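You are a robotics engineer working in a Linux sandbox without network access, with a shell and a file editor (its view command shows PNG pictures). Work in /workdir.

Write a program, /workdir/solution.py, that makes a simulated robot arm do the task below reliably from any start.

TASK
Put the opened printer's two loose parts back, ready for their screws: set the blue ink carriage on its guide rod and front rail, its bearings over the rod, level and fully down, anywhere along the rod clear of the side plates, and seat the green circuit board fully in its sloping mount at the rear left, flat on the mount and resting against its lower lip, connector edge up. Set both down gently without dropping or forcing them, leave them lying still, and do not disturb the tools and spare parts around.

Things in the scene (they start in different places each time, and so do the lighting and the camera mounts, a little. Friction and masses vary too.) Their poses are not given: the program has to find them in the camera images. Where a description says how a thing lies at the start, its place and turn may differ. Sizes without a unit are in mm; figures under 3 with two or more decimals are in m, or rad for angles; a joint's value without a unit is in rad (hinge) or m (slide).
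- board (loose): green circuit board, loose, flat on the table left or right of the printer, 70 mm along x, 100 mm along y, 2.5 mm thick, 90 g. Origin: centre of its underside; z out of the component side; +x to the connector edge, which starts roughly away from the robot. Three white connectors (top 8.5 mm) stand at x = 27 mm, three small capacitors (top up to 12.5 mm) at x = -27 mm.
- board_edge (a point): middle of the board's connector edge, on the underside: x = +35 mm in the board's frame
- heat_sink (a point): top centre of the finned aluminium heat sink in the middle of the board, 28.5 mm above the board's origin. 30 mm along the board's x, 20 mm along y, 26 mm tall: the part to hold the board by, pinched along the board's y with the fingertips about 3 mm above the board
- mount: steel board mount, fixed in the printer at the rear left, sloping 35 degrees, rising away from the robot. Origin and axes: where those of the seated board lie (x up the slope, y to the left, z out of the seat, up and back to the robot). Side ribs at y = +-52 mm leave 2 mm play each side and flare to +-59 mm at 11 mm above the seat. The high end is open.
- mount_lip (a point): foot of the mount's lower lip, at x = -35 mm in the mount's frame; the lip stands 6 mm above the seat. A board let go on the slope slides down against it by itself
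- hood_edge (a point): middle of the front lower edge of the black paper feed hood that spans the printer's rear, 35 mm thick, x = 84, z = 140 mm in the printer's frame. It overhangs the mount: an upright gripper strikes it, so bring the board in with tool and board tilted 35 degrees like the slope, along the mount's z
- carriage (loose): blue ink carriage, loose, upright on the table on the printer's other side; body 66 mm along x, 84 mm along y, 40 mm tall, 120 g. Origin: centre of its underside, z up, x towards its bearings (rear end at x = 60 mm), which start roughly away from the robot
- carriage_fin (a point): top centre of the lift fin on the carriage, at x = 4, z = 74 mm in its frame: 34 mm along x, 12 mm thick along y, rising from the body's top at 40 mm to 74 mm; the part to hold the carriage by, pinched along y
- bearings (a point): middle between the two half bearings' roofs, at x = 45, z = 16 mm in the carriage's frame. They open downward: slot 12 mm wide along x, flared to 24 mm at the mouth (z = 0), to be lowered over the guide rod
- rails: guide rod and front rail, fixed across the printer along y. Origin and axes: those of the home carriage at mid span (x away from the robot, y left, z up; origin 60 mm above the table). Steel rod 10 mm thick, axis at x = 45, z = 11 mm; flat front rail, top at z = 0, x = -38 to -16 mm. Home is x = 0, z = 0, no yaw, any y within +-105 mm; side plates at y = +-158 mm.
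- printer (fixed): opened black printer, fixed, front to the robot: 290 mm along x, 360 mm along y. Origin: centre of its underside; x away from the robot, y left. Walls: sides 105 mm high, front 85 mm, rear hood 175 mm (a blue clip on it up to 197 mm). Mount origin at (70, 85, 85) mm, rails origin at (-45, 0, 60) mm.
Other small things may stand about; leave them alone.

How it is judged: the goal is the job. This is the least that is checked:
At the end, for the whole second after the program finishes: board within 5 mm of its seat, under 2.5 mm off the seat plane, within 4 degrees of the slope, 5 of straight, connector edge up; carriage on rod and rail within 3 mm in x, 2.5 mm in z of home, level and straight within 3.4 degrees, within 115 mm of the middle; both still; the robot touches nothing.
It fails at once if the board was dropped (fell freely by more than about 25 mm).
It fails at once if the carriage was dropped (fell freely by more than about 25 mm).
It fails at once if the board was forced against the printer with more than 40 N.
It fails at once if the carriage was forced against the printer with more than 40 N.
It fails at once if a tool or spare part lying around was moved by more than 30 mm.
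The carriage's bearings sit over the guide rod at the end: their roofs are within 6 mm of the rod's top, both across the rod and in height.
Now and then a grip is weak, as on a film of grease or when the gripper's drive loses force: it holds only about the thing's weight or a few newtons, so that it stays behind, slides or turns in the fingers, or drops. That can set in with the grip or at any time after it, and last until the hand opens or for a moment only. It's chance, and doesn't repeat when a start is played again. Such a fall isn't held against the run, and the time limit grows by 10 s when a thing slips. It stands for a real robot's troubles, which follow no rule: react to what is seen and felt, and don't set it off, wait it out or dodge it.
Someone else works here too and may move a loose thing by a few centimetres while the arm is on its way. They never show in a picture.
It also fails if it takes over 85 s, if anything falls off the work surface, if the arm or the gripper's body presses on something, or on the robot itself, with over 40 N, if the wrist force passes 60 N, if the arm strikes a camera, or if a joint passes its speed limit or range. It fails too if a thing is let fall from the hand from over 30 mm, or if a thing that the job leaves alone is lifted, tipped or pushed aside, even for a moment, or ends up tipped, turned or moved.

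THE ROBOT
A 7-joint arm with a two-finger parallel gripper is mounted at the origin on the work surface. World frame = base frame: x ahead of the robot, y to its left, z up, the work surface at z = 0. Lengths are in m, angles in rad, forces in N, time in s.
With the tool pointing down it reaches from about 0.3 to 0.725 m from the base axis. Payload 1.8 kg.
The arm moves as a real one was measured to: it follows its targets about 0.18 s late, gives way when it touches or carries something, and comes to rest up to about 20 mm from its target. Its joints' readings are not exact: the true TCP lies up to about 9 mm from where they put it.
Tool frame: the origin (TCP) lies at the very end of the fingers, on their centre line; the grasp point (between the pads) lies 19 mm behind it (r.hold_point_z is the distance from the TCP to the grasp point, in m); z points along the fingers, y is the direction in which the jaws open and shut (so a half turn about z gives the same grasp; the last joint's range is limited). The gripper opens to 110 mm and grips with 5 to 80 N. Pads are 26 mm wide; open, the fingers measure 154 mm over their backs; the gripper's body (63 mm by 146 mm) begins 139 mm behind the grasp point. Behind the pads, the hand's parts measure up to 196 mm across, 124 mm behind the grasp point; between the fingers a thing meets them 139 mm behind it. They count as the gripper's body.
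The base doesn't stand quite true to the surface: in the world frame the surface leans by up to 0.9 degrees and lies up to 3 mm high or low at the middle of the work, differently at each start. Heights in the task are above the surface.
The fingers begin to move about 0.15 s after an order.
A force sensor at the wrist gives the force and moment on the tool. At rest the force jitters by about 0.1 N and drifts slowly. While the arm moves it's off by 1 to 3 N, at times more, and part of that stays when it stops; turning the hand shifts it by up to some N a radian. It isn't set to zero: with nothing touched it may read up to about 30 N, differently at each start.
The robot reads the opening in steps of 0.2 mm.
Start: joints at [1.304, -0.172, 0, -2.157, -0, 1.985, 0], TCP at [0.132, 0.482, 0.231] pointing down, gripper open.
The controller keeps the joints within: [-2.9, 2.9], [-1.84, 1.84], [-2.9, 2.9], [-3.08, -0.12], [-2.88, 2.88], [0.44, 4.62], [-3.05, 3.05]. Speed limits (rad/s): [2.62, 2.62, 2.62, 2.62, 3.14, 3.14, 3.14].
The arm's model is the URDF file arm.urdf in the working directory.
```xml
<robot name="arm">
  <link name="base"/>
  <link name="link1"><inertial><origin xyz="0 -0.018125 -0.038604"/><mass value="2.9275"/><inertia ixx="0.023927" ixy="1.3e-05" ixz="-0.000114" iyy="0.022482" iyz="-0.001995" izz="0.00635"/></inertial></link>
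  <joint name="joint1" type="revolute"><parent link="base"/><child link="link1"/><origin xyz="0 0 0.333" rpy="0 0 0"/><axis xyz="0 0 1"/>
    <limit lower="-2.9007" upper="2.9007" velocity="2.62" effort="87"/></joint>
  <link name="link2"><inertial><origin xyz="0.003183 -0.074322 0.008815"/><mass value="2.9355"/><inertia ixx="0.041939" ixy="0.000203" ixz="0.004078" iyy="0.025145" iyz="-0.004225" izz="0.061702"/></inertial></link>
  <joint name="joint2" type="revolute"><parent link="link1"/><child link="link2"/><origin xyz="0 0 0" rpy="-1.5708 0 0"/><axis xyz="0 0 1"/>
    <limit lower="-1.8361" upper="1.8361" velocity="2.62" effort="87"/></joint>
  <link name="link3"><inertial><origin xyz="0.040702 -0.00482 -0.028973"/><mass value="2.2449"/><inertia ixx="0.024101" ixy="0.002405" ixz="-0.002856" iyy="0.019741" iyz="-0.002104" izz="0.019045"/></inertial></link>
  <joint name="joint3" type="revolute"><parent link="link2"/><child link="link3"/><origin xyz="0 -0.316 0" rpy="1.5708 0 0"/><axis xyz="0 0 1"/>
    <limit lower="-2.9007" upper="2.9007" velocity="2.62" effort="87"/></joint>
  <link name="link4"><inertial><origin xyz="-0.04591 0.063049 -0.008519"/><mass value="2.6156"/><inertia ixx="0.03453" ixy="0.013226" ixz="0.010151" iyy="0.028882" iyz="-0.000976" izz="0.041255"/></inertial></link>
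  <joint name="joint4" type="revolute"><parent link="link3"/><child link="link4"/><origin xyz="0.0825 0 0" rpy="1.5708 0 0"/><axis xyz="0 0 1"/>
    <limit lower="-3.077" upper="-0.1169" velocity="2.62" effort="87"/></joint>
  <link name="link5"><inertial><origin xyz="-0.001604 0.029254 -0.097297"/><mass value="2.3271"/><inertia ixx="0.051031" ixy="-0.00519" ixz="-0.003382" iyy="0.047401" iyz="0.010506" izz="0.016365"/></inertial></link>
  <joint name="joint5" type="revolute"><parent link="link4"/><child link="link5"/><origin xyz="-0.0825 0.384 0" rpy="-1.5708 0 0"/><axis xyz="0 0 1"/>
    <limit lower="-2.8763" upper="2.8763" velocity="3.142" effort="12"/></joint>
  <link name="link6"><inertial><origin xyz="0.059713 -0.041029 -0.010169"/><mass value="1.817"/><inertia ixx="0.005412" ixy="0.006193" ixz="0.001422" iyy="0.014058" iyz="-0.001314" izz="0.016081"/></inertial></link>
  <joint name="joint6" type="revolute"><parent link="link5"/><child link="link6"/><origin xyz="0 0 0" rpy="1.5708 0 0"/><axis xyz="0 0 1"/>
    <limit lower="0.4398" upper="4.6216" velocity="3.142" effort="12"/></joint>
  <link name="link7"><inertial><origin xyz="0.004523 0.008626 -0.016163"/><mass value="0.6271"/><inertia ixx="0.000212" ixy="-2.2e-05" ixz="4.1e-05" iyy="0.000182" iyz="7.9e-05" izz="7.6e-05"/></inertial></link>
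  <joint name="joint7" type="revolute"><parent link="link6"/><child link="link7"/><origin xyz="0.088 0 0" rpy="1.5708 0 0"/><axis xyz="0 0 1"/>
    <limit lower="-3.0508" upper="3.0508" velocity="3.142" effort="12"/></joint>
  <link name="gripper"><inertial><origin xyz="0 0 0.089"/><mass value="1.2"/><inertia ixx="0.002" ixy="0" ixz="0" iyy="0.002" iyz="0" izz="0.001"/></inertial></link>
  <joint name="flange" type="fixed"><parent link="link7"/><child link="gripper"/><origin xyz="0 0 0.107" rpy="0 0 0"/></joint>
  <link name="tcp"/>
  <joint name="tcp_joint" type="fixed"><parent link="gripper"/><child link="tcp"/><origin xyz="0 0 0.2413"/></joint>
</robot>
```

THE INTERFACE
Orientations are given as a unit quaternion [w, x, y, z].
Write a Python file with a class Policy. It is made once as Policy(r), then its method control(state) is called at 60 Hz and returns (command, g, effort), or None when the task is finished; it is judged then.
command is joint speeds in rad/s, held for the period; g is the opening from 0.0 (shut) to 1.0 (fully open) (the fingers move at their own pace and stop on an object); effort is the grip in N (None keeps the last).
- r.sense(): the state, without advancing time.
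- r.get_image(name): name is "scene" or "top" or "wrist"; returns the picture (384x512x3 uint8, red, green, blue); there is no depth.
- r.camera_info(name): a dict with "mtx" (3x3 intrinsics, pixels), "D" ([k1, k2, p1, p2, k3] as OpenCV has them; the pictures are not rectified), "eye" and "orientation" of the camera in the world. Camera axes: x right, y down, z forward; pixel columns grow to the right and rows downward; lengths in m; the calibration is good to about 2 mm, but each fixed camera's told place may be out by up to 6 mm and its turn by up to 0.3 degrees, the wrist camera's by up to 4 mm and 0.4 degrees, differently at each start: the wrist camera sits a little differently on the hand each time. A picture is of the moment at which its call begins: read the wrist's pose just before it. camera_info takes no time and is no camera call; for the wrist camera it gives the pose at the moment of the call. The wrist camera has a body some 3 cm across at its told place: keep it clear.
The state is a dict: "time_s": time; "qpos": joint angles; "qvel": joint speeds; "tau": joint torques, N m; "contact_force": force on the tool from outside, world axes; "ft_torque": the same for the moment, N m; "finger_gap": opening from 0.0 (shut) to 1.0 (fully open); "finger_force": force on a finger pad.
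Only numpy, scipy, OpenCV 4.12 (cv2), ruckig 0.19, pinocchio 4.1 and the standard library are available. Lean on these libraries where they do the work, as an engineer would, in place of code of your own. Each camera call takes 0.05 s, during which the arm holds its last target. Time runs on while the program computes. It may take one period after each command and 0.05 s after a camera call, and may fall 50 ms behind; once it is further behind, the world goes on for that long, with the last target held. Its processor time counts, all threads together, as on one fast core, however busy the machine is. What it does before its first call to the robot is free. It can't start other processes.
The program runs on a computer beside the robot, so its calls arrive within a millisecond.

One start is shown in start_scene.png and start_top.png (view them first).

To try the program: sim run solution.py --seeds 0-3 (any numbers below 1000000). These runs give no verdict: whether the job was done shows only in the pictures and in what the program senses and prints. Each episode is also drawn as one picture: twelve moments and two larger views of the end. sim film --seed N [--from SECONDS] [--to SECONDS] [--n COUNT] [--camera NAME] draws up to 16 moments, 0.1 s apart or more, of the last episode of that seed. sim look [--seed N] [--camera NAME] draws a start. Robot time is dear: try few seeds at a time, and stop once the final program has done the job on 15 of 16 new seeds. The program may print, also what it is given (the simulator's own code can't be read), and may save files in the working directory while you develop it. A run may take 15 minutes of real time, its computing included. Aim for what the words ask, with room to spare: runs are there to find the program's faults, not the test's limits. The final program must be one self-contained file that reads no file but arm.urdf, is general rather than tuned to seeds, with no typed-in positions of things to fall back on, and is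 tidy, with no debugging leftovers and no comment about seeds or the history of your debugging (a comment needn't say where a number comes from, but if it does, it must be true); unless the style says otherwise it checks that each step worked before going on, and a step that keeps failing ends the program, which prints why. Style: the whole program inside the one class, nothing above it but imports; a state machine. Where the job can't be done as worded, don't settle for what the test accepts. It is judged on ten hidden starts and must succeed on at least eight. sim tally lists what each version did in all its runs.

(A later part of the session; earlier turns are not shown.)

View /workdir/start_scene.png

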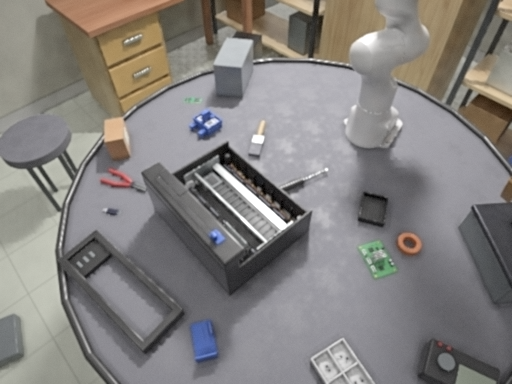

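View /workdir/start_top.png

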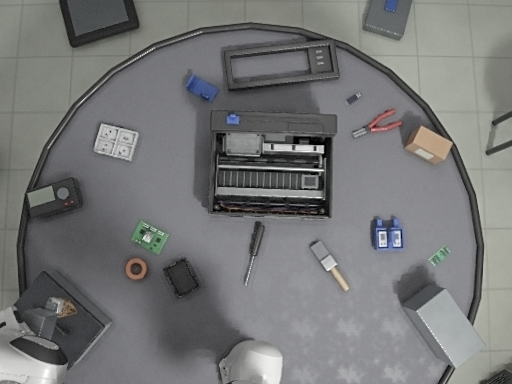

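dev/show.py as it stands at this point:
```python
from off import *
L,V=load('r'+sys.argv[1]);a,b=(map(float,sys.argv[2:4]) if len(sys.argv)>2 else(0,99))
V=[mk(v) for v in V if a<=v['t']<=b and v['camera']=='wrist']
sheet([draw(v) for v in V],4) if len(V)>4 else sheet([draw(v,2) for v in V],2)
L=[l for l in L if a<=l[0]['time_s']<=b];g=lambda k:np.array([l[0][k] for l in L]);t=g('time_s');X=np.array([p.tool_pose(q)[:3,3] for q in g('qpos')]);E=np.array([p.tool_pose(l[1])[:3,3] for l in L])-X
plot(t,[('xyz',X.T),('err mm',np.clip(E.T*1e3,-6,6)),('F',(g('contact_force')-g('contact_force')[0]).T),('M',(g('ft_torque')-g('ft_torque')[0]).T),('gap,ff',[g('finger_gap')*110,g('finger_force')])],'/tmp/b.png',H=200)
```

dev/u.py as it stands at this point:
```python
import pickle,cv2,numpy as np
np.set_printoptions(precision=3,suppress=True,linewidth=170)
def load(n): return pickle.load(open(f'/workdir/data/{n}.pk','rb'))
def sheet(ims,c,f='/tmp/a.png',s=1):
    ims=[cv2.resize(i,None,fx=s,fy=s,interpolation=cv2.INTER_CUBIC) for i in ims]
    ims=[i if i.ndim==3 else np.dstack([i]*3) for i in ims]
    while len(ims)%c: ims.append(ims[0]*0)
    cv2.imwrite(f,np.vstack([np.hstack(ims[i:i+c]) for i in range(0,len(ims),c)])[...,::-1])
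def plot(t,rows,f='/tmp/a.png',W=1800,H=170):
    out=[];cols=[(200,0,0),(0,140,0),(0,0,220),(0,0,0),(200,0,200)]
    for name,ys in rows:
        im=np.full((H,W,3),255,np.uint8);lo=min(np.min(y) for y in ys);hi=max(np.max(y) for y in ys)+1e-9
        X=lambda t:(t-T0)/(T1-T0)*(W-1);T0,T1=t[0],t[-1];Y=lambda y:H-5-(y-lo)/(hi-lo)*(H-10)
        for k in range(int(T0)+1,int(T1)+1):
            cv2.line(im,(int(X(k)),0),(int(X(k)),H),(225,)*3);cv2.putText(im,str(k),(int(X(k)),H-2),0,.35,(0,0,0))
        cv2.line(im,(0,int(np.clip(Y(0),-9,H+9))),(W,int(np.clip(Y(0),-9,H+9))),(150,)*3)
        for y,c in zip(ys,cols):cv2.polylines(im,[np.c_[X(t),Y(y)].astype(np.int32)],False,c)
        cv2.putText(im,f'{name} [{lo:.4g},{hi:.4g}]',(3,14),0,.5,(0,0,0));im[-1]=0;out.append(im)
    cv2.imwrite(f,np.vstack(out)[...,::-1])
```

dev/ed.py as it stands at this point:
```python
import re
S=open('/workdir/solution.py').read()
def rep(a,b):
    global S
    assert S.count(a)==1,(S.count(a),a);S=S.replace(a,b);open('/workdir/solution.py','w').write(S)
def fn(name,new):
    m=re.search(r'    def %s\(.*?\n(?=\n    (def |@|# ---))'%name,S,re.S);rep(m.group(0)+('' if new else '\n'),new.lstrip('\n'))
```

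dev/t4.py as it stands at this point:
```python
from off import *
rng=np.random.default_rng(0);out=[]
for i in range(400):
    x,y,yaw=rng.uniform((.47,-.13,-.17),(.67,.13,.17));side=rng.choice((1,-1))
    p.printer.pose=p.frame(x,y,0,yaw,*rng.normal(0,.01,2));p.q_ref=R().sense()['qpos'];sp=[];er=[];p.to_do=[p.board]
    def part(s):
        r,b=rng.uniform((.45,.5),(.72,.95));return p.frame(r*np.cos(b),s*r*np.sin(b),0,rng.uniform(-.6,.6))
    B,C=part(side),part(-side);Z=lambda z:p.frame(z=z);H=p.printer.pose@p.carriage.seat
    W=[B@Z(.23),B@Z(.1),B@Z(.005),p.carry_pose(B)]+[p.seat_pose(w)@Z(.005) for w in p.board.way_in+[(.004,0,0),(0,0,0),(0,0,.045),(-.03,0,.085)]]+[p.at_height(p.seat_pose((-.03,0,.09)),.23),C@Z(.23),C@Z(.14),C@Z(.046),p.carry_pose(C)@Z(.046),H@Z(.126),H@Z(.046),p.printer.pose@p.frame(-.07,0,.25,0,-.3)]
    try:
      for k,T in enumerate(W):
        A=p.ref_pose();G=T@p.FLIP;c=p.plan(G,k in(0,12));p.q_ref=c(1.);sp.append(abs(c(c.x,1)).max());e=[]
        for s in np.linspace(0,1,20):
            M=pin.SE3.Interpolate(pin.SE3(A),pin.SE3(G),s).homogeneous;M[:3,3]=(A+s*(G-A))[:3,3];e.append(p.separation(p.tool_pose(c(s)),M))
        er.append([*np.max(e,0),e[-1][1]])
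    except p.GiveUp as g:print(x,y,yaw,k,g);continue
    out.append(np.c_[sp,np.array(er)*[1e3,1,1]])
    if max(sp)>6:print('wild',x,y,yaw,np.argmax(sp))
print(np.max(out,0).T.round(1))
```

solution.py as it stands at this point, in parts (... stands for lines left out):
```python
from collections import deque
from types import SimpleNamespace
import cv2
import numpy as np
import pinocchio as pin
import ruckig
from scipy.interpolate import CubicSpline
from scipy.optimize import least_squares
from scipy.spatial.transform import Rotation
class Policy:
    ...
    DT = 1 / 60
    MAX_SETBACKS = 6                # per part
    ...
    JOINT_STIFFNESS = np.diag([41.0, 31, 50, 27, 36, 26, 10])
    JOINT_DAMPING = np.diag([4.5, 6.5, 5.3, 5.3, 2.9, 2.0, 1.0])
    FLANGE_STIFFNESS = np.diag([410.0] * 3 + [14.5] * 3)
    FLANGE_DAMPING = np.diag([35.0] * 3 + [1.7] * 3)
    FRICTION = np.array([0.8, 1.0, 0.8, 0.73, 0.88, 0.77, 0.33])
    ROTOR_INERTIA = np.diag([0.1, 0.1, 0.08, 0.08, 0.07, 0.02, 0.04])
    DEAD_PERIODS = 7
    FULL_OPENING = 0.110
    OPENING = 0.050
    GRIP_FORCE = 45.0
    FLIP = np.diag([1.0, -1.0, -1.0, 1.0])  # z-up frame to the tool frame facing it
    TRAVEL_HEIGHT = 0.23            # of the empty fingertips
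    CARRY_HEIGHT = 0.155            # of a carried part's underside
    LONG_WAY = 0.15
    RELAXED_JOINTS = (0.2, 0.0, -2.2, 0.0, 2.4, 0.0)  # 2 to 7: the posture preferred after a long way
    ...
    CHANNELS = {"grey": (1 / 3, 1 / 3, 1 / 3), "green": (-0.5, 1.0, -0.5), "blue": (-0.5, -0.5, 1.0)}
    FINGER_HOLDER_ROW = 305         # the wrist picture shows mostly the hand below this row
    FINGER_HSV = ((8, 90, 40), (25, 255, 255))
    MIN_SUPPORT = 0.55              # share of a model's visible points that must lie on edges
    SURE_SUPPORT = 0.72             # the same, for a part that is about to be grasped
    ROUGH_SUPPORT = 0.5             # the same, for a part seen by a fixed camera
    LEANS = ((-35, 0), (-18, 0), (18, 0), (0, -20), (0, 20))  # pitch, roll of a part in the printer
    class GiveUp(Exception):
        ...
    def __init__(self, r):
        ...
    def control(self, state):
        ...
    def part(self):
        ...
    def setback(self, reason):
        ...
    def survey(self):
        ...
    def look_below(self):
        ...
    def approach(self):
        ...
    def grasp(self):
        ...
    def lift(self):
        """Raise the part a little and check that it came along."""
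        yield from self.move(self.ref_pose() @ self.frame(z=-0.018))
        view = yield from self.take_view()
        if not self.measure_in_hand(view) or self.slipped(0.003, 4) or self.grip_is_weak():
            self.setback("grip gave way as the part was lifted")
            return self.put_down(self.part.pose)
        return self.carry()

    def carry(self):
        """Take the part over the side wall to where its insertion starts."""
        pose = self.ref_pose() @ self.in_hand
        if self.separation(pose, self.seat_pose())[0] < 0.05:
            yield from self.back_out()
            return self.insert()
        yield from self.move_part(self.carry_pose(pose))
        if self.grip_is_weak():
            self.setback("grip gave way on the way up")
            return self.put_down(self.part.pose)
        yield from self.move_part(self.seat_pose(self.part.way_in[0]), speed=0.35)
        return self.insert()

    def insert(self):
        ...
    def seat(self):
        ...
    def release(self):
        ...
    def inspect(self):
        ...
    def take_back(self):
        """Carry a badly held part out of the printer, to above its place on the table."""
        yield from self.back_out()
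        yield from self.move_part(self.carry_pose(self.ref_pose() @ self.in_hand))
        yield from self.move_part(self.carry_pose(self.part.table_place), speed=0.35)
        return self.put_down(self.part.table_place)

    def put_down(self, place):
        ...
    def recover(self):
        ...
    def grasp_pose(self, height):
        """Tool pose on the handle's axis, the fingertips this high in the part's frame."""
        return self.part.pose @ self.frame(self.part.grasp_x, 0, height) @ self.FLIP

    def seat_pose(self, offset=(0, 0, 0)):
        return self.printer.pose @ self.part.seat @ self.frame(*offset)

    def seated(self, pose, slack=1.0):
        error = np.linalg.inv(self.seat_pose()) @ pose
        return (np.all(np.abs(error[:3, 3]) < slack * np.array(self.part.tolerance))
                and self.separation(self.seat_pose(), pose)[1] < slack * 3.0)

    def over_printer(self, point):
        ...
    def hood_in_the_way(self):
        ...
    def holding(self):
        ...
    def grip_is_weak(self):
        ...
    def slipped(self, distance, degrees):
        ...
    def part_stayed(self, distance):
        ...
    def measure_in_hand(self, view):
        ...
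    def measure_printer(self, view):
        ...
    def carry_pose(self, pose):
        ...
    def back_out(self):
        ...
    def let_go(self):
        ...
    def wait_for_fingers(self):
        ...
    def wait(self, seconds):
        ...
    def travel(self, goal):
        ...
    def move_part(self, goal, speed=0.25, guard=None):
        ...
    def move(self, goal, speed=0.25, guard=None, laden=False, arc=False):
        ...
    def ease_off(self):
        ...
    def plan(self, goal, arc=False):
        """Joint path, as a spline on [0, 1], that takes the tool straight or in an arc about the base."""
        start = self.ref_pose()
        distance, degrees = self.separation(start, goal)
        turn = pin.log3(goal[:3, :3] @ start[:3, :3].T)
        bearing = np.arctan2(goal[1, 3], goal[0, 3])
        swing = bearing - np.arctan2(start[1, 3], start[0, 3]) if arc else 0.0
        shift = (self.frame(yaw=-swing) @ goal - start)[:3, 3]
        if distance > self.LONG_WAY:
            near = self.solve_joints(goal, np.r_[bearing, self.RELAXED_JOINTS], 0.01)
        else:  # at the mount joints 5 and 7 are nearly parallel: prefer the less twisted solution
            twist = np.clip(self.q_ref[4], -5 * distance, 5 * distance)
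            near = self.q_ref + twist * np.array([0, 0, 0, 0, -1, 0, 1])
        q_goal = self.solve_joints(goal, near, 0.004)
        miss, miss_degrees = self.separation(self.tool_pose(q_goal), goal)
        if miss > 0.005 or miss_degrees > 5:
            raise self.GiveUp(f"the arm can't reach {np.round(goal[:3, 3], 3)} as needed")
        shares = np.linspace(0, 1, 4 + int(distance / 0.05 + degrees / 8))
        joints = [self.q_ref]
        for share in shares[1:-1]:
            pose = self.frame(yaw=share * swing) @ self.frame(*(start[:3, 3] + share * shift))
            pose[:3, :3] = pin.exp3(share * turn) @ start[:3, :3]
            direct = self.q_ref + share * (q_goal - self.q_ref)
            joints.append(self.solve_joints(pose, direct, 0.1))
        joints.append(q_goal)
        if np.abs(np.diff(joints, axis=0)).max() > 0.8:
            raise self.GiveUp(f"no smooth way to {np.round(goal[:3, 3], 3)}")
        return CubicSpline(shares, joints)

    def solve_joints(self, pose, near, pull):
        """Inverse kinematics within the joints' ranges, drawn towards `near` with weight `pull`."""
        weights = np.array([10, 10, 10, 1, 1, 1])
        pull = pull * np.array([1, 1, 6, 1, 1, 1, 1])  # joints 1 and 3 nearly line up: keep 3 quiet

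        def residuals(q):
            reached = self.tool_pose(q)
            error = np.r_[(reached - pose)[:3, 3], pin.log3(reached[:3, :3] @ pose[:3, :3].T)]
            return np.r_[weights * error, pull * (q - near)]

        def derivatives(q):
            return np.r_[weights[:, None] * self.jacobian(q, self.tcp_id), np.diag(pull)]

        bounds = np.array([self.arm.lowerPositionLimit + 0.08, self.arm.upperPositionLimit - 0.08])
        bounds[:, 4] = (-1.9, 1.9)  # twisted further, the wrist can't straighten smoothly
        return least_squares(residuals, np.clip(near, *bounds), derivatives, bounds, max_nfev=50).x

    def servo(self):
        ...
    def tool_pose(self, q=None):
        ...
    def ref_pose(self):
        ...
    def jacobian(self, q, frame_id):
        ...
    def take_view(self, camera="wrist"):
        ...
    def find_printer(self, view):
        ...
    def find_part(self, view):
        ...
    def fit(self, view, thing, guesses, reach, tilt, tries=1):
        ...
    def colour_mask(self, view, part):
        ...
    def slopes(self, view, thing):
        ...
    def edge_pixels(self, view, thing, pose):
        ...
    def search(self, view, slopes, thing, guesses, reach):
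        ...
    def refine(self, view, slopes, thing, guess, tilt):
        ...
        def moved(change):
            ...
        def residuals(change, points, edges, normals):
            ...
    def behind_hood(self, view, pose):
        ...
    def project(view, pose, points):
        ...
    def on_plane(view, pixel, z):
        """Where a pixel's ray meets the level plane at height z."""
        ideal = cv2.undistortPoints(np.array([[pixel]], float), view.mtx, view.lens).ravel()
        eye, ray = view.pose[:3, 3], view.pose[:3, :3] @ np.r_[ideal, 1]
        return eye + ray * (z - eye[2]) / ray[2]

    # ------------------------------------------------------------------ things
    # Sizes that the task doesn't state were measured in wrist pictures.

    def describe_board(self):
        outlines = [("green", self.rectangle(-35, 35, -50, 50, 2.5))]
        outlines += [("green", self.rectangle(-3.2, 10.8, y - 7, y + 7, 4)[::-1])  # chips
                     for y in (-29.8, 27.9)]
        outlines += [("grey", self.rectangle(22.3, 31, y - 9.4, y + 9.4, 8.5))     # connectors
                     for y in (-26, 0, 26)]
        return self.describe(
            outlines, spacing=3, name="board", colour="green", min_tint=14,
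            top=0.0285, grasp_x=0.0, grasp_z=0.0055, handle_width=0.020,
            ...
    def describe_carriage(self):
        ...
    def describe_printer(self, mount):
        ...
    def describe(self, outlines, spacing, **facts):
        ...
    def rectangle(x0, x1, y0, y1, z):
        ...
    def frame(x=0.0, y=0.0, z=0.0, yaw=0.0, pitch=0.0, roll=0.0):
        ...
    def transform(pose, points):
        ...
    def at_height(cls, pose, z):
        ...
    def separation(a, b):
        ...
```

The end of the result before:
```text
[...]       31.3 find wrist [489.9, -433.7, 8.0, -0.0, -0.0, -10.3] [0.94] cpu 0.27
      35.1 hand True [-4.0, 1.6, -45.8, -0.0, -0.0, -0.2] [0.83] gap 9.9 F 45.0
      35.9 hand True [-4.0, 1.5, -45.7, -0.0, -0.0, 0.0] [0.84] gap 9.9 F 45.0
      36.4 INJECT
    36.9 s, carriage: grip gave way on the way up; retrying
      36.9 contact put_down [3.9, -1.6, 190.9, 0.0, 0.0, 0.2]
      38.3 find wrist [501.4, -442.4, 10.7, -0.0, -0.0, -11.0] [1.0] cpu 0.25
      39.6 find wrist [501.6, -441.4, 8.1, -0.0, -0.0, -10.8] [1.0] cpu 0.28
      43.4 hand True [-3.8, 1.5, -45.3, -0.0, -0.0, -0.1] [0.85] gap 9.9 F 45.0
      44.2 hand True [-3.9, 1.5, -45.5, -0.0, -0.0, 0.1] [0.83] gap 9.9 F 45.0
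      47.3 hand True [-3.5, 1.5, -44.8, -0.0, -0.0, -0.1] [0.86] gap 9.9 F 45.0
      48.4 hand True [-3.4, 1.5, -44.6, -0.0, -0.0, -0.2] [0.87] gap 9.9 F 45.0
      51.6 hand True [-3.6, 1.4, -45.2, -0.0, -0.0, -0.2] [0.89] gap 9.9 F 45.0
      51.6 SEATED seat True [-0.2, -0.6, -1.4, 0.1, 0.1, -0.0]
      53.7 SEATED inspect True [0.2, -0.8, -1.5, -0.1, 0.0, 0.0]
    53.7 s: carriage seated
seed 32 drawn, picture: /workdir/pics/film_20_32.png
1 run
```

```bash
cd /workdir; python3 dev/show.py 319785i 12 23; cd dev; python3 -c "
from u import *
L=load('r319785i')[0]
for l in L[600::110]+L[-1:]:print(round(l[0]['time_s'],1),l[0]['qpos'].round(2))"
```

View /tmp/a.png

```text
key 0
10.8 [ 0.01 -0.26  0.03 -2.75 -0.81  3.08  0.89]
13.7 [ 0.09 -0.45  0.03 -2.83 -0.49  2.97  0.63]
16.5 [-0.48 -0.44  0.56 -2.97 -0.85  3.3   1.09]
18.4 [-0.42 -0.18  0.54 -2.81 -0.3   3.18  0.55]
20.3 [-1.23 -0.12  1.31 -2.75 -0.42  3.26  0.64]
22.2 [-0.89 -0.17  1.24 -2.74  0.77  3.2  -0.29]
24.1 [-1.14 -0.14  1.39 -2.77  0.3   3.25  0.09]
25.9 [-0.89 -0.5   1.29 -2.71  1.22  2.91 -0.58]
30.0 [-0.79 -0.83  1.2  -2.81  1.36  2.61 -0.63]
31.8 [-0.84 -0.26  1.22 -2.74  0.91  3.14 -0.4 ]
33.7 [-1.22 -0.14  1.41 -2.77 -0.03  3.27  0.33]
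35.6 [-0.98 -0.18  1.34 -2.73  0.86  3.2  -0.39]
37.6 [-0.95 -0.3   1.31 -2.71  0.97  3.07 -0.44]
40.4 [-0.64 -0.8   1.24 -2.9   1.61  2.82 -0.73]
43.1 [-0.87 -0.35  1.25 -2.71  1.14  3.01 -0.58]
45.0 [-1.14 -0.11  1.35 -2.76  0.19  3.25  0.13]
46.9 [-0.98 -0.16  1.31 -2.72  0.79  3.19 -0.34]
48.8 [-0.93 -0.69  1.2  -2.65  1.18  2.65 -0.57]
50.7 [-0.91 -0.34  1.25 -2.66  0.91  3.07 -0.42]
52.6 [-1.25 -0.12  1.37 -2.61 -0.15  3.19  0.35]
54.4 [-1.27  0.39  1.31 -2.37 -1.52  2.81  1.34]
56.3 [-1.25  0.51  1.3  -2.34 -1.62  2.72  1.37]
58.2 [-1.26  0.49  1.3  -2.35 -1.64  2.73  1.41]
60.0 [-1.71  0.83  1.82 -2.59 -1.64  2.38  1.3 ]
61.4 [-1.69  1.09  2.01 -2.54 -1.52  2.06  1.15]
```

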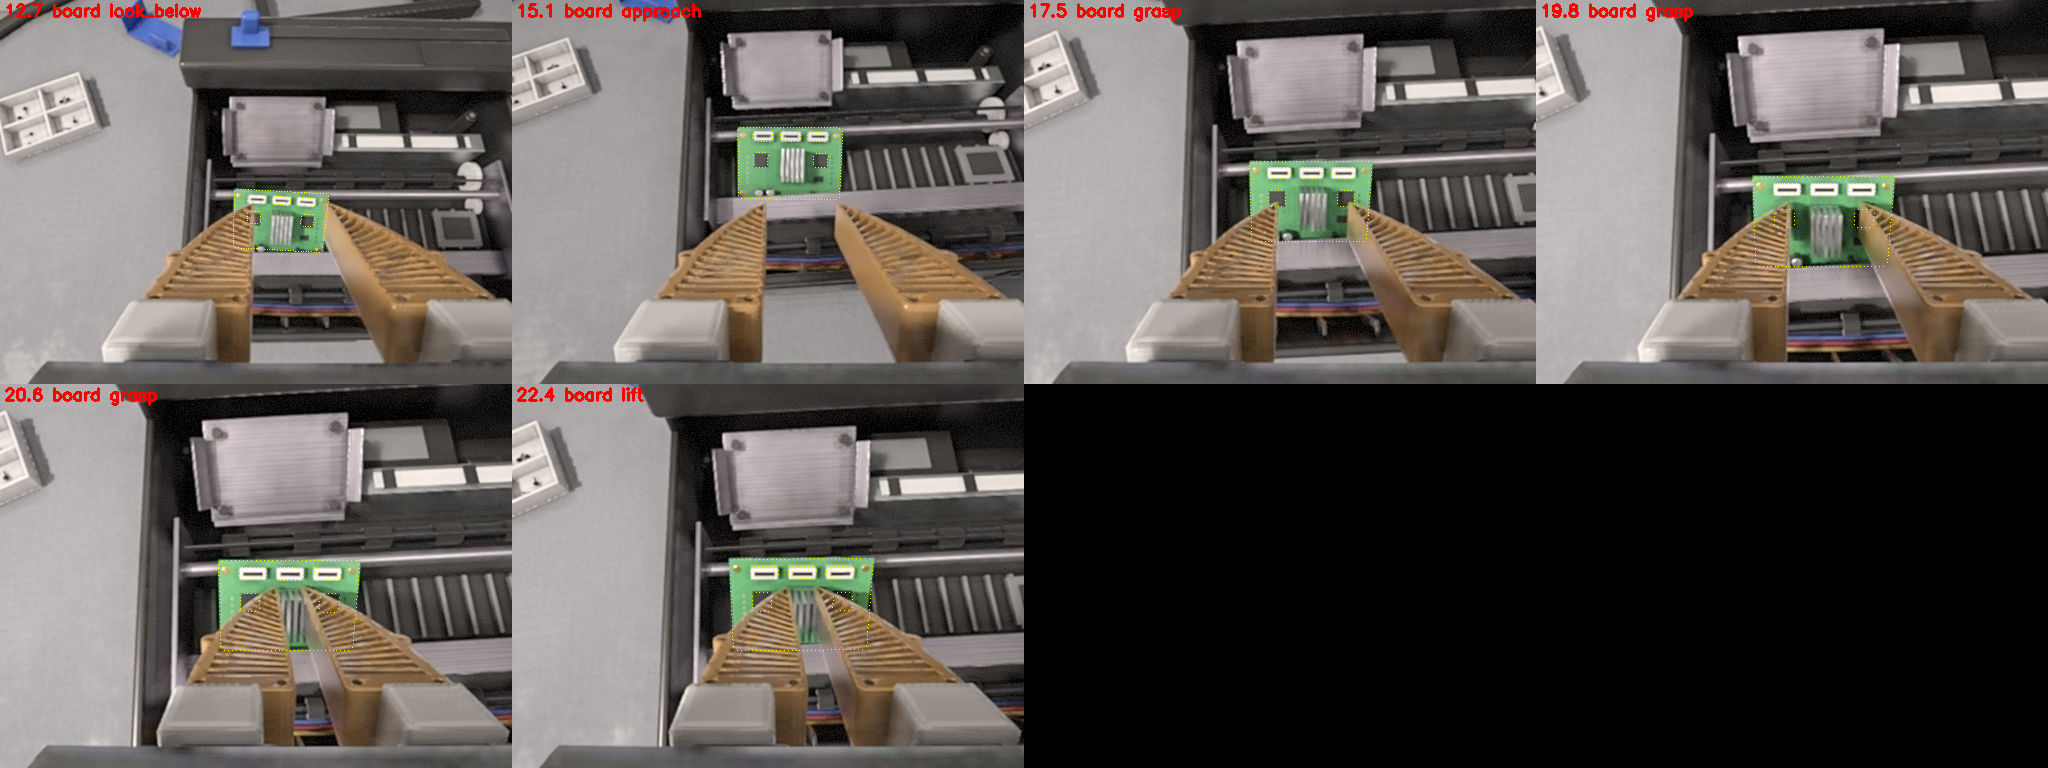

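```bash
cd /workdir/dev; python3 - <<'E'
from ed import *
rep('''        bounds[:, 4] = (-1.9, 1.9)  # twisted further, the wrist can't straighten smoothly
''','''        bounds[:, 2], bounds[:, 4] = (-0.7, 0.7), (-1.9, 1.9)  # beyond, the arm can't untwist smoothly
''')
rep('''        else:  # at the mount joints 5 and 7 are nearly parallel: prefer the less twisted solution
            twist = np.clip(self.q_ref[4], -5 * distance, 5 * distance)
            near = self.q_ref + twist * np.array([0, 0, 0, 0, -1, 0, 1])
''','''        else:  # joints 1 and 3, and 5 and 7, can be nearly parallel: prefer the less twisted solution
            shoulder, wrist = np.clip(self.q_ref[[2, 4]], -5 * distance, 5 * distance)
            near = self.q_ref + (shoulder, 0, -shoulder, 0, -wrist, 0, wrist)
''')
rep('''        """Raise the part a little and check that it came along."""
        yield from self.move(self.ref_pose() @ self.frame(z=-0.018))
''','''        """Raise the part a little and check that it came along."""
        normal = self.part.pose[:3, 2]
        step = 0.018 * normal
        if not self.near_seat(self.part.pose):
            # A leaning part goes up its slope too, since its low edge may lie under something.
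            step += 0.045 * ((0, 0, 1) - normal[2] * normal)
        yield from self.move(self.frame(*step) @ self.ref_pose(), guard=10.0)
''')
rep("if self.separation(pose, self.seat_pose())[0] < 0.05:","if self.near_seat(self.part.pose):")
rep('''        pose = self.ref_pose() @ self.in_hand
        if self.near''','''        if self.near''')
rep("self.move_part(self.carry_pose(pose))","self.move_part(self.carry_pose(self.ref_pose() @ self.in_hand))")
rep('''    def seated(self''','''    def near_seat(self, pose):
        distance, degrees = self.separation(pose, self.seat_pose())
        return distance < 0.03 and degrees < 20

    def seated(self''')
rep("miss > 0.005 or miss_degrees > 5","miss > 0.005 or miss_degrees > 8")
E
sed 's/p.carry_pose(B)\]+/p.carry_pose(B),p.seat_pose((-.04,0,.105)),p.seat_pose((-.04,0,.15))]+[D@p.frame(-.03,0,.1),D@Z(.044),D@Z(.005),D@p.frame(.02,0,.023),p.carry_pose(D)]+/; s/^    B,C=/    D=p.printer.pose@p.frame(-.028,.085,.062,*rng.normal((0,-.54,0),.06));B,C=/; s/k in(0,12)/k in(0,19)/; s/range(400)/range(120)/' t4.py > t5.py; export OMP_NUM_THREADS=1; python3 t4.py & python3 t5.py > /tmp/t5; wait; cat /tmp/t5; cat ../solution.py | sed -n 1,420p
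```

```text
key 0
[[  2.3   0.4   0.3   0.6   5.6   0.8   1.6   0.5   0.1   1.3   0.7   1.2   4.4   0.3   0.3   0.9   2.8   0.2   0.6]
 [342.    0.    0.    0.    1.6   0.1   1.8   0.5   0.5   1.7   0.1   1.3 123.    0.    0.    0.    0.3   0.    0. ]
 [  0.2   0.1   0.    0.1   3.9   0.4   1.1   1.5   1.8   1.4   0.3   1.9   1.3   0.    0.    0.1   0.6   0.    0. ]
 [  0.    0.    0.    0.    2.2   0.2   0.5   1.5   1.8   0.2   0.1   0.    0.    0.    0.    0.    0.    0.    0. ]]
key 0
0.4862647382613914 0.0975593459625127 0.15018009288016135 6 the arm can't reach [0.363 0.161 0.123] as needed
0.5216260403503218 -0.06570596749903523 0.09268955913027524 6 the arm can't reach [0.403 0.015 0.124] as needed
0.49234956306060884 -0.08808596755227058 -0.049749577913399276 6 the arm can't reach [ 0.391 -0.007  0.131] as needed
0.4783116974347774 0.013709946174695453 -0.10749613828279145 6 the arm can't reach [0.374 0.1   0.123] as needed
0.47815246546172285 -0.08107982902687974 -0.13917824063551404 6 the arm can't reach [0.383 0.02  0.13 ] as needed
0.4937859791361328 -0.03200508693199315 0.0027811878891019493 6 the arm can't reach [0.388 0.041 0.13 ] as needed
0.49205053022726813 -0.0849253063754992 -0.030517314394545136 6 the arm can't reach [ 0.389 -0.005  0.131] as needed
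0.5239442747418906 0.1287727359328733 0.026676564389243984 7 no smooth way to [0.469 0.207 0.097]
[[  2.3   0.4   0.3   0.5   5.8   0.7   2.3   2.4   1.6   1.6   1.7   1.4   1.4   0.6   0.3   0.1   0.9   0.4   1.    4.3   0.3   0.3   0.4   3.4   0.2   0.6]
 [336.    0.    0.    0.    1.8   1.2   3.8   2.5   4.1   3.4   1.3   0.7   0.4   0.1   0.    0.    0.2   0.    0.7 136.8   0.    0.    0.    0.2   0.    0. ]
 [  0.2   0.1   0.    0.1   3.6   2.1   7.4   2.8   2.1   1.7   2.6   1.    0.5   0.4   0.    0.    0.6   0.1   0.8   1.2   0.    0.    0.1   0.6   0.    0. ]
 [  0.    0.    0.    0.    0.    2.1   7.4   1.5   1.8   0.2   0.    0.1   0.    0.3   0.    0.    0.    0.    0.    0.    0.    0.    0.    0.    0.    0. ]]
from collections import deque
from types import SimpleNamespace

import cv2
import numpy as np
import pinocchio as pin
import ruckig
from scipy.interpolate import CubicSpline
from scipy.optimize import least_squares
from scipy.spatial.transform import Rotation


class Policy:
    """Seats the circuit board and the ink carriage in the opened printer.

    The states each part goes through:

        survey -> approach -> grasp -> lift -> carry -> insert -> seat -> release -> inspect

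    When a check fails, the way back to approach is entered at the fitting point:

        take_back -> put_down -> recover -> look_below -> (survey)

    A state is a generator that yields once per control period and returns the next state.

    Poses come from fitting 3-D edge models to pictures. The held part and the
    printer are fitted in the same wrist picture, so that the errors of the camera
    mount and of the joint readings mostly cancel. The last millimetres go by touch.

    Poses are 4x4 matrices. Lengths are in m, except in the edge models (mm).
    """

    DT = 1 / 60
    MAX_SETBACKS = 6                # per part

    # The arm's compliance, friction and dead time, fitted to logged motion.
    JOINT_STIFFNESS = np.diag([41.0, 31, 50, 27, 36, 26, 10])
    JOINT_DAMPING = np.diag([4.5, 6.5, 5.3, 5.3, 2.9, 2.0, 1.0])
    FLANGE_STIFFNESS = np.diag([410.0] * 3 + [14.5] * 3)
    FLANGE_DAMPING = np.diag([35.0] * 3 + [1.7] * 3)
    FRICTION = np.array([0.8, 1.0, 0.8, 0.73, 0.88, 0.77, 0.33])
    ROTOR_INERTIA = np.diag([0.1, 0.1, 0.08, 0.08, 0.07, 0.02, 0.04])
    DEAD_PERIODS = 7

    FULL_OPENING = 0.110
    OPENING = 0.050
    GRIP_FORCE = 45.0
    FLIP = np.diag([1.0, -1.0, -1.0, 1.0])  # z-up frame to the tool frame facing it
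    TRAVEL_HEIGHT = 0.23            # of the empty fingertips
    CARRY_HEIGHT = 0.155            # of a carried part's underside
    LONG_WAY = 0.15
    RELAXED_JOINTS = (0.2, 0.0, -2.2, 0.0, 2.4, 0.0)  # 2 to 7: the posture preferred after a long way

    # Edge channels: weights on red, green and blue.
    CHANNELS = {"grey": (1 / 3, 1 / 3, 1 / 3), "green": (-0.5, 1.0, -0.5), "blue": (-0.5, -0.5, 1.0)}
    FINGER_HOLDER_ROW = 305         # the wrist picture shows mostly the hand below this row
    FINGER_HSV = ((8, 90, 40), (25, 255, 255))
    MIN_SUPPORT = 0.55              # share of a model's visible points that must lie on edges
    SURE_SUPPORT = 0.72             # the same, for a part that is about to be grasped
    ROUGH_SUPPORT = 0.5             # the same, for a part seen by a fixed camera
    LEANS = ((-35, 0), (-18, 0), (18, 0), (0, -20), (0, 20))  # pitch, roll of a part in the printer

    class GiveUp(Exception):
        """The job can't go on; the message says why."""

    def __init__(self, r):
        cv2.setNumThreads(1)
        self.robot = r
        self.arm = pin.buildModelFromUrdf("arm.urdf")
        self.arm_data = self.arm.createData()
        self.tcp_id = self.arm.getFrameId("tcp")
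        self.flange_id = self.arm.getFrameId("gripper")
        self.board, self.carriage = self.describe_board(), self.describe_carriage()
        self.printer = self.describe_printer(self.board.seat)
        self.to_do = [self.board, self.carriage]

        self.sensed = r.sense()
        self.q_ref = np.array(self.sensed["qpos"])
        self.v_ref, self.a_ref = np.zeros(7), np.zeros(7)
        self.past_refs = deque([self.q_ref], maxlen=self.DEAD_PERIODS + 1)
        self.q_sent = self.q_ref.copy()
        self.integral, self.friction_sign = np.zeros(7), np.zeros(7)
        self.force = np.array(self.sensed["contact_force"])
        self.opening = self.FULL_OPENING
        self.in_hand = None         # pose of the held part in the tool frame
        self.as_grasped = None      # the same, just after the fingers closed
        self.state = self.survey()

    def control(self, state):
        self.sensed = state
        self.force += 0.4 * (np.asarray(state["contact_force"]) - self.force)
        while self.state is not None:
            try:
                next(self.state)
                return self.servo(), self.opening / self.FULL_OPENING, self.GRIP_FORCE
            except StopIteration as finished:
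                self.state = finished.value
            except self.GiveUp as reason:
                print(f"Gave up on the {self.part.name}: {reason}")
                self.state = None
        return None

    @property
    def part(self):
        return self.to_do[0]

    def setback(self, reason):
        """Count a failed step; too many of them end the program."""
        self.part.setbacks += 1
        if self.part.setbacks > self.MAX_SETBACKS:
            raise self.GiveUp(f"{reason}, after {self.MAX_SETBACKS} retries")
        print(f"{self.sensed['time_s']:.1f} s, {self.part.name}: {reason}; retrying")

    # ------------------------------------------------------------------ states

    def survey(self):
        """Find the printer and the part roughly, with the fixed cameras."""
        view = yield from self.take_view("top")
        if self.printer.pose is None:
            self.printer.pose = self.find_printer(view)
        if self.printer.pose is None:
            self.setback("printer not found")
            return self.survey()
        self.part.pose = self.find_part(view)
        if self.part.pose is None:
            self.part.pose = self.find_part((yield from self.take_view("scene")))
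        if self.part.pose is not None:
            return self.approach()
        self.setback("part not found lying handle up")
        lookout = self.frame(-0.07, 0, 0.25, pitch=-0.3 * (self.part.setbacks % 2))
        yield from self.travel(self.printer.pose @ lookout @ self.FLIP)
        return self.look_below()

    def look_below(self):
        """Look for the part from where the hand is."""
        self.part.pose = self.find_part((yield from self.take_view()))
        return self.survey() if self.part.pose is None else self.approach()

    def approach(self):
        """Bring the wrist camera over the part and measure it from there."""
        part = self.part
        if self.hood_in_the_way():
            self.setback("the hood is in the way of the handle")
            return self.look_below()
        self.opening = self.OPENING
        yield from self.travel(part.pose @ self.frame(-0.03, 0, part.top + 0.07) @ self.FLIP)
        part.pose = self.find_part((yield from self.take_view()))
        if part.pose is None or self.hood_in_the_way():
            self.setback("no handle within reach seen from close by")
            return self.survey()
        return self.grasp()

    def grasp(self):
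        """Come down around the handle, checking that the part stays put, and pinch it."""
        part = self.part
        yield from self.move(self.grasp_pose(part.top + 0.015))
        if not (yield from self.part_stayed(0.008)):
            self.setback("part moved before the grasp")
            return self.approach()
        yield from self.move(self.grasp_pose(part.top + 0.008))
        if (yield from self.move(self.grasp_pose(part.grasp_z), speed=0.035, guard=5.0)):
            yield from self.move(self.ref_pose() @ self.frame(z=-0.003))
        stayed = yield from self.part_stayed(0.006)
        if not stayed or self.separation(self.tool_pose(), self.grasp_pose(part.grasp_z))[0] > 0.009:
            self.setback("fingers did not come down around the handle")
            return self.recover()
        self.opening = 0.0
        yield from self.wait_for_fingers()
        self.in_hand, self.as_grasped = np.linalg.inv(self.tool_pose()) @ part.pose, None
        view = yield from self.take_view()
        if not self.measure_in_hand(view) or self.grip_is_weak():
            self.setback("no firm grip on the handle")
            return self.recover()
        self.as_grasped = self.in_hand
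        part.pose = view.tool @ self.in_hand
        if part.table_place is None:
            part.table_place = part.pose
        return self.lift()

    def lift(self):
        """Raise the part a little and check that it came along."""
        normal = self.part.pose[:3, 2]
        step = 0.018 * normal
        if not self.near_seat(self.part.pose):
            # A leaning part goes up its slope too, since its low edge may lie under something.
            step += 0.045 * ((0, 0, 1) - normal[2] * normal)
        yield from self.move(self.frame(*step) @ self.ref_pose(), guard=10.0)
        view = yield from self.take_view()
        if not self.measure_in_hand(view) or self.slipped(0.003, 4) or self.grip_is_weak():
            self.setback("grip gave way as the part was lifted")
            return self.put_down(self.part.pose)
        return self.carry()

    def carry(self):
        """Take the part over the side wall to where its insertion starts."""
        if self.near_seat(self.part.pose):
            yield from self.back_out()
            return self.insert()
        yield from self.move_part(self.carry_pose(self.ref_pose() @ self.in_hand))
        if self.grip_is_weak():
            self.setback("grip gave way on the way up")
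            return self.put_down(self.part.pose)
        yield from self.move_part(self.seat_pose(self.part.way_in[0]), speed=0.35)
        return self.insert()

    def insert(self):
        """Follow the way in to just above the seat, measuring part and printer at each stop."""
        part = self.part
        for point in part.way_in[1:] + part.way_in[-1:]:
            view = yield from self.take_view()
            if not self.measure_in_hand(view) or self.slipped(0.015, 12):
                self.setback("part slipped on the way")
                return self.take_back()
            if not self.measure_printer(view):
                self.setback("printer not recognised from close by")
                break
            if (yield from self.move_part(self.seat_pose(point), speed=0.1, guard=8.0)):
                self.setback("part met something on the way in")
                break
        else:
            return self.seat()
        yield from self.back_out()
        return self.insert()

    def seat(self):
        """Feel the part into its seat and check that it is there before letting go."""
        for push in self.part.pushes:
            goal = self.frame(*(self.seat_pose()[:3, :3] @ push)) @ self.ref_pose()
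            yield from self.move(goal, speed=0.015, guard=self.part.touch)
        self.ease_off()
        view = yield from self.take_view()
        if self.measure_in_hand(view) and self.measure_printer(view):
            if not self.seated(view.tool @ self.in_hand, slack=1.6):
                self.setback("part stopped short of its seat")
                yield from self.back_out()
                return self.insert()
        return self.release()

    def release(self):
        """Let go and draw the fingers straight back."""
        yield from self.let_go()
        yield from self.move(self.ref_pose() @ self.frame(-0.03, 0, -0.04))
        return self.inspect()

    def inspect(self):
        """Check that the part lies in its seat; then go on to the next one."""
        part = self.part
        view = yield from self.take_view()
        pose, support = self.fit(view, part, [self.seat_pose()], reach=20, tilt=0.005)
        if support < self.MIN_SUPPORT or not self.measure_printer(view) or not self.seated(pose):
            self.setback("part does not lie in its seat")
            return self.look_below()
        print(f"{self.sensed['time_s']:.1f} s: {part.name} seated")
        self.to_do.pop(0)
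        return self.survey() if self.to_do else None

    def take_back(self):
        """Carry a badly held part out of the printer, to above its place on the table."""
        yield from self.back_out()
        yield from self.move_part(self.carry_pose(self.ref_pose() @ self.in_hand))
        yield from self.move_part(self.carry_pose(self.part.table_place), speed=0.35)
        return self.put_down(self.part.table_place)

    def put_down(self, place):
        """Lower a badly held part to a place where it has lain, to be grasped anew."""
        above = place @ self.frame(z=0.035)
        if (self.ref_pose() @ self.in_hand)[2, 3] > above[2, 3]:
            yield from self.move_part(above)
        yield from self.move_part(place @ self.frame(z=-0.004), speed=0.03, guard=5.0)
        self.ease_off()
        return self.recover()

    def recover(self):
        """Open the hand and draw it back, to start again."""
        yield from self.let_go()
        return self.look_below()

    # ------------------------------------------------- steps and checks of states

    def grasp_pose(self, height):
        """Tool pose on the handle's axis, the fingertips this high in the part's frame."""
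        return self.part.pose @ self.frame(self.part.grasp_x, 0, height) @ self.FLIP

    def seat_pose(self, offset=(0, 0, 0)):
        return self.printer.pose @ self.part.seat @ self.frame(*offset)

    def near_seat(self, pose):
        distance, degrees = self.separation(pose, self.seat_pose())
        return distance < 0.03 and degrees < 20

    def seated(self, pose, slack=1.0):
        error = np.linalg.inv(self.seat_pose()) @ pose
        return (np.all(np.abs(error[:3, 3]) < slack * np.array(self.part.tolerance))
                and self.separation(self.seat_pose(), pose)[1] < slack * 3.0)

    def over_printer(self, point):
        x, y, _ = self.transform(np.linalg.inv(self.printer.pose), point)
        return abs(x) < 0.145 and abs(y) < 0.180

    def hood_in_the_way(self):
        """Whether the fingers would meet the hood on their way down to the part's handle."""
        sweep = np.array([(x, y, -back) for x in (-0.018, 0.018) for y in (-0.04, 0.04)
                          for back in np.arange(0, 0.2, 0.01)])
        tool = np.linalg.inv(self.printer.pose) @ self.grasp_pose(self.part.grasp_z)
        x, y, z = self.transform(tool, sweep).T
        return np.any((x > 0.084) & (np.abs(y) < 0.185) & (z > 0.140) & (z < 0.175))

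    def holding(self):
        gap = self.sensed["finger_gap"] * self.FULL_OPENING
        return abs(gap - self.part.handle_width) < 0.006

    def grip_is_weak(self):
        return not self.holding() or self.sensed["finger_force"] < 0.5 * self.GRIP_FORCE

    def slipped(self, distance, degrees):
        moved, turned = self.separation(self.as_grasped, self.in_hand)
        return moved > distance or turned > degrees

    def part_stayed(self, distance):
        """Measure the lying part again; whether it is still about where it was."""
        view = yield from self.take_view()
        before = self.part.pose
        pose, support = self.fit(view, self.part, [before], reach=60, tilt=0.005)
        if support < self.MIN_SUPPORT:
            return False
        self.part.pose = pose
        moved, turned = self.separation(before, pose)
        return moved < distance and turned < 5

    def measure_in_hand(self, view):
        """Update the held part's pose. Its tilt is hard to see, so it changes only after a shift."""
        if not self.holding():
            return False
        part, expected = self.part, view.tool @ self.in_hand
        pose, support = self.fit(view, part, [expected], reach=12, tilt=0.004)
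        shift = self.project(view, pose, part.points) - self.project(view, expected, part.points)
        shifted = self.as_grasped is not None and np.linalg.norm(shift, axis=1).mean() > 1.5
        if shifted or support < self.MIN_SUPPORT:
            pad = self.frame(z=-0.012)
            swung = [view.tool @ pad @ self.frame(z=slide, pitch=pitch) @ np.linalg.inv(pad) @ self.in_hand
                     for pitch in np.radians(np.arange(-30, 31, 10)) for slide in (0.0, 0.012)]
            other, other_support = self.fit(view, part, swung, reach=12, tilt=0.1, tries=3)
            if other_support > support + 0.05:
                pose, support = other, other_support
        if support > self.MIN_SUPPORT:
            self.in_hand = np.linalg.inv(view.tool) @ pose
        return support > self.MIN_SUPPORT

    def measure_printer(self, view):
        pose, support = self.fit(view, self.printer, [self.printer.pose], reach=30, tilt=0.005)
        if support > self.MIN_SUPPORT:
            self.printer.pose = pose
        return support > self.MIN_SUPPORT

    def carry_pose(self, pose):
        """A part's pose raised above the side walls and drawn back clear of the hood."""
        x = (np.linalg.inv(self.printer.pose) @ pose)[0, 3]
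        back = min(0.0, -0.01 - x) * self.printer.pose[:3, 0]
        return self.frame(*back) @ self.at_height(pose, self.CARRY_HEIGHT)

    def back_out(self):
        """Take the part back along the way in."""
        height = (np.linalg.inv(self.seat_pose()) @ self.ref_pose() @ self.in_hand)[2, 3]
        for point in reversed(self.part.way_in):
            if point[2] > height + 0.005:
                yield from self.move_part(self.seat_pose(point), speed=0.15)

    def let_go(self):
        self.opening = self.OPENING
        yield from self.wait_for_fingers()
        yield from self.move(self.ref_pose() @ self.frame(z=-0.045))

    def wait_for_fingers(self):
        yield from self.wait(0.25)
        for _ in range(20):
            gap = self.sensed["finger_gap"]
            yield from self.wait(0.1)
            if abs(self.sensed["finger_gap"] - gap) < 0.003:
                break

    # ------------------------------------------------------------------ motion

    def wait(self, seconds):
        for _ in range(round(seconds / self.DT)):
            yield

    def travel(self, goal):
        """Move the empty hand; a long way is flown above the printer."""
        start = self.ref_pose()
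        if self.separation(start, goal)[0] > self.LONG_WAY:
            yield from self.move(self.at_height(start, self.TRAVEL_HEIGHT), speed=0.4)
            yield from self.move(self.at_height(goal, self.TRAVEL_HEIGHT), speed=0.6, arc=True)
        yield from self.move(goal)

    def move_part(self, goal, speed=0.25, guard=None):
        """Move the held part to a pose; stop if the fingers lose it."""
        if not self.holding():
            return False
        return (yield from self.move(goal @ np.linalg.inv(self.in_hand), speed, guard, laden=True))

    def move(self, goal, speed=0.25, guard=None, laden=False, arc=False):
        """Move the tool to a pose. Stops, and returns True, at a force of `guard` N."""
        distance = self.separation(self.ref_pose(), goal)[0] + 1e-3
        path = self.plan(goal, arc)
        joint_span = np.abs(path(path.x, 1)).max() + 1e-3
        timing, now, step = ruckig.Ruckig(1, self.DT), ruckig.InputParameter(1), ruckig.OutputParameter(1)
        acceleration = min(1.2 / distance, 4.0 / joint_span)
        now.current_position, now.target_position = [0.0], [1.0]
        now.max_velocity = [min(speed / distance, 1.3 / joint_span)]
        now.max_acceleration, now.max_jerk = [acceleration], [5 * acceleration]
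        free_force = self.force.copy()
        result = ruckig.Result.Working
        while result == ruckig.Result.Working:
            if guard is not None and np.linalg.norm(self.force - free_force) > guard:
                self.ease_off()
                yield from self.wait(0.25)
                return True
            if laden and not self.holding():
                now.control_interface = ruckig.ControlInterface.Velocity
            result = timing.update(now, step)
```

```bash
cd /workdir/dev; python3 - <<'E'
from ed import *
rep('''        if self.grip_is_weak():
''','''        view = yield from self.take_view()
        if self.grip_is_weak() or not self.measure_in_hand(view) or self.slipped(0.007, 7):
''')
rep("(0.2, 0.0, -2.2, 0.0, 2.4, 0.0)  # 2 to 7: the posture preferred after a long way","(0.2, 0.0, -2.2, 0.0, 2.4, 0.0)  # joints 2 to 7, preferred after a long way")
rep('''    # Sizes that the task doesn't state were measured in wrist pictures.
''','''    # Sizes that the task doesn't state were measured in wrist pictures.
    # A part's `top` and `grasp_*` are in its own frame, its `seat` in the printer's. The stops
    # of `way_in`, the `pushes` that follow them (each up to `touch` N) and the `tolerance`
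    # of the final check are in the seat's frame.
''')
E
cd ..; cat solution.py dev/tail.py dev/inj.py > dev/faulty.py; sim run dev/faulty.py --seeds 5 | grep -vE "stayed True|   seat True|contact seat"
```

```text
seed 5: ran (77.08 s, 5.47 s of it while the program computed)
  peaks (forces smoothed over 0.04 s; joint_speed as a share of its limit): {'wrist_N': 6.58, 'joint_speed': 0.41}
  printed:
    key 319785
      0.0 find top [420.8, 335.7, -0.1, -0.0, 0.0, -17.7] [0.21, 0.91] cpu 0.23
      3.1 find wrist [432.0, 333.8, 8.0, 0.0, 0.0, -17.8] [0.95] cpu 0.31
      6.8 hand True [-1.4, -0.3, -6.5, 0.0, 0.1, -0.1] [0.88] gap 17.7 F 45.0
      7.6 hand True [-1.2, -0.3, -6.7, 0.0, 0.1, -0.1] [0.89] gap 17.6 F 29.2
      8.8 hand True [-0.3, -0.5, -4.6, 0.0, 0.1, 0.4] [0.87] gap 17.6 F 29.2
      10.9 INJECT
      11.2 hand True [-15.1, -0.6, -26.0, 0.0, 0.1, -0.2] [0.96, 0.89, 0.63, 0.89] gap 22.3 F 0.0
    11.2 s, board: part slipped on the way; retrying
      11.4 contact put_down [189.1, -217.5, 142.6, 0.1, -35.0, 14.4]
      13.1 find wrist [549.2, 69.6, 69.7, 3.5, -31.7, -5.4] [0.84, 0.86, 0.69, 0.86, 0.86, 0.88, 0.86] cpu 0.97
      14.9 find wrist [548.8, 69.6, 69.0, 1.8, -32.0, -5.2] [0.86, 0.85, 0.85, 0.58, 0.85, 0.85, 0.57] cpu 1.05
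      20.0 hand True [-1.6, -0.1, -6.9, 0.0, 0.1, 0.1] [0.93] gap 19.4 F 5.6
    20.0 s, board: no firm grip on the handle; retrying
      21.9 find wrist [548.0, 70.6, 67.0, 2.2, -31.5, -5.1] [0.86, 0.9, 0.67, 0.9, 0.9, 0.9, 0.6] cpu 1.29
      24.1 find wrist [548.7, 70.8, 68.7, 1.6, -32.0, -5.1] [0.86, 0.85, 0.85, 0.64, 0.85, 0.85, 0.6] cpu 1.15
      29.3 hand True [-1.5, -0.1, -6.7, 0.0, 0.1, -0.1] [0.95] gap 17.7 F 25.6
      30.6 hand True [-1.4, -0.1, -6.7, 0.0, 0.1, -0.0] [0.93] gap 17.7 F 25.6
      31.9 hand True [-1.5, -0.2, -6.6, 0.0, 0.1, 0.0] [0.94] gap 17.7 F 25.6
      33.1 hand True [-1.4, -0.1, -6.7, 0.0, 0.1, -0.1] [0.94] gap 17.7 F 25.6
      34.5 hand True [-1.6, -0.2, -6.9, 0.0, 0.1, -0.0] [0.94] gap 17.7 F 25.6
      35.4 hand True [-1.6, -0.2, -6.7, 0.0, 0.2, 0.0] [0.95] gap 17.7 F 25.6
      38.8 hand True [-1.1, -0.3, -3.5, 0.0, 0.2, -0.3] [0.97] gap 18.1 F 25.6
      38.8 SEATED seat True [0.0, 1.1, -0.5, -0.1, -0.3, -0.5]
      41.1 SEATED inspect True [0.2, 2.0, 1.4, 0.1, 0.1, -0.0]
    41.1 s: board seated
      41.2 find top [366.9, -397.5, 0.3, -0.0, -0.0, -29.7] [0.77, 0.28] cpu 0.21
      45.8 find wrist [374.6, -412.7, -1.8, 0.0, 0.0, -30.1] [0.99] cpu 0.29
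      49.8 hand True [-4.3, -0.1, -46.3, -0.0, -0.1, -0.3] [0.84] gap 9.5 F 45.0
      50.5 hand True [-4.3, -0.1, -46.3, -0.0, -0.1, -0.2] [0.81] gap 9.5 F 45.0
      51.8 hand True [-4.1, -0.1, -44.9, -0.0, -0.1, -0.4] [0.78] gap 9.5 F 45.0
      53.8 hand True [-3.9, -0.1, -45.2, -0.0, -0.1, -0.3] [0.85] gap 9.5 F 45.0
    53.8 s, carriage: part slipped on the way; retrying
      58.3 contact put_down [4.7, 0.5, 46.0, 0.0, 0.0, 0.3]
      58.5 contact put_down [4.9, 0.4, 46.1, 0.0, -0.0, 0.3]
      60.0 find wrist [374.6, -412.5, -3.4, -0.0, -0.0, -30.2] [0.93] cpu 0.32
      61.2 find wrist [374.3, -413.4, -2.3, 0.0, 0.0, -30.2] [0.99] cpu 0.29
      65.1 hand True [-4.2, -0.1, -46.2, -0.0, -0.0, -0.3] [0.84] gap 9.5 F 45.0
      65.9 hand True [-4.1, -0.1, -46.2, -0.0, -0.0, -0.2] [0.82] gap 9.5 F 45.0
      67.2 hand True [-3.8, -0.0, -44.5, 0.0, -0.1, -0.5] [0.75] gap 9.5 F 45.0
      69.2 hand True [-3.7, -0.1, -45.6, -0.0, -0.1, -0.3] [0.83] gap 9.5 F 45.0
      70.3 hand True [-3.6, -0.1, -45.8, 0.0, -0.1, -0.4] [0.81] gap 9.5 F 45.0
      73.4 hand True [-3.3, -0.3, -46.0, 0.0, -0.1, -0.2] [0.88] gap 9.5 F 45.0
      73.4 SEATED seat True [0.0, -1.0, -1.8, 0.0, 0.1, 0.1]
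      75.6 SEATED inspect True [0.2, -1.0, -1.2, 0.0, -0.1, 0.1]
    75.6 s: carriage seated
seed 5 drawn, picture: /workdir/pics/film_21_5.png
1 run
```

```bash
cd /workdir; sed -i 's/< 0.5 \* self.GRIP_FORCE/< 0.8 * self.GRIP_FORCE/' solution.py; grep -n "GRIP_FORCE" solution.py; sim run solution.py --seeds 200-205
```

```text
47:    GRIP_FORCE = 45.0
95:                return self.servo(), self.opening / self.FULL_OPENING, self.GRIP_FORCE
314:        return not self.holding() or self.sensed["finger_force"] < 0.8 * self.GRIP_FORCE
seed 200: ran (38.14 s, 0.91 s of it while the program computed)
  peaks (forces smoothed over 0.04 s; joint_speed as a share of its limit): {'wrist_N': 6.0, 'joint_speed': 0.42}
  printed:
    18.3 s: board seated
    36.8 s: carriage seated
seed 201: ran (39.23 s, 1.08 s of it while the program computed)
  peaks (forces smoothed over 0.04 s; joint_speed as a share of its limit): {'wrist_N': 6.55, 'joint_speed': 0.38}
  printed:
    18.8 s: board seated
    37.9 s: carriage seated
seed 202: ran (46.55 s, 1.37 s of it while the program computed)
  peaks (forces smoothed over 0.04 s; joint_speed as a share of its limit): {'wrist_N': 6.6, 'joint_speed': 0.5}
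  printed:
    7.8 s, board: no firm grip on the handle; retrying
    27.5 s: board seated
    45.2 s: carriage seated
seed 203: ran (38.71 s, 0.88 s of it while the program computed)
  peaks (forces smoothed over 0.04 s; joint_speed as a share of its limit): {'wrist_N': 6.42, 'joint_speed': 0.39}; upsets: ['board was moved 23 mm at 2.4 s']
  printed:
    18.7 s: board seated
    37.4 s: carriage seated
seed 204: ran (39.62 s, 1.05 s of it while the program computed)
  peaks (forces smoothed over 0.04 s; joint_speed as a share of its limit): {'wrist_N': 6.37, 'joint_speed': 0.41}
  printed:
    18.8 s: board seated
    38.3 s: carriage seated
seed 205: ran (39.58 s, 1.0 s of it while the program computed)
  peaks (forces smoothed over 0.04 s; joint_speed as a share of its limit): {'wrist_N': 6.75, 'joint_speed': 0.37}; upsets: ['board was moved 21 mm at 2.2 s']
  printed:
    18.9 s: board seated
    38.2 s: carriage seated
seed 200 drawn, picture: /workdir/pics/film_27_200.png
seed 201 drawn, picture: /workdir/pics/film_27_201.png
seed 202 drawn, picture: /workdir/pics/film_27_202.png
seed 203 drawn, picture: /workdir/pics/film_27_203.png
seed 204 drawn, picture: /workdir/pics/film_27_204.png
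seed 205 drawn, picture: /workdir/pics/film_27_205.png
6 run
```

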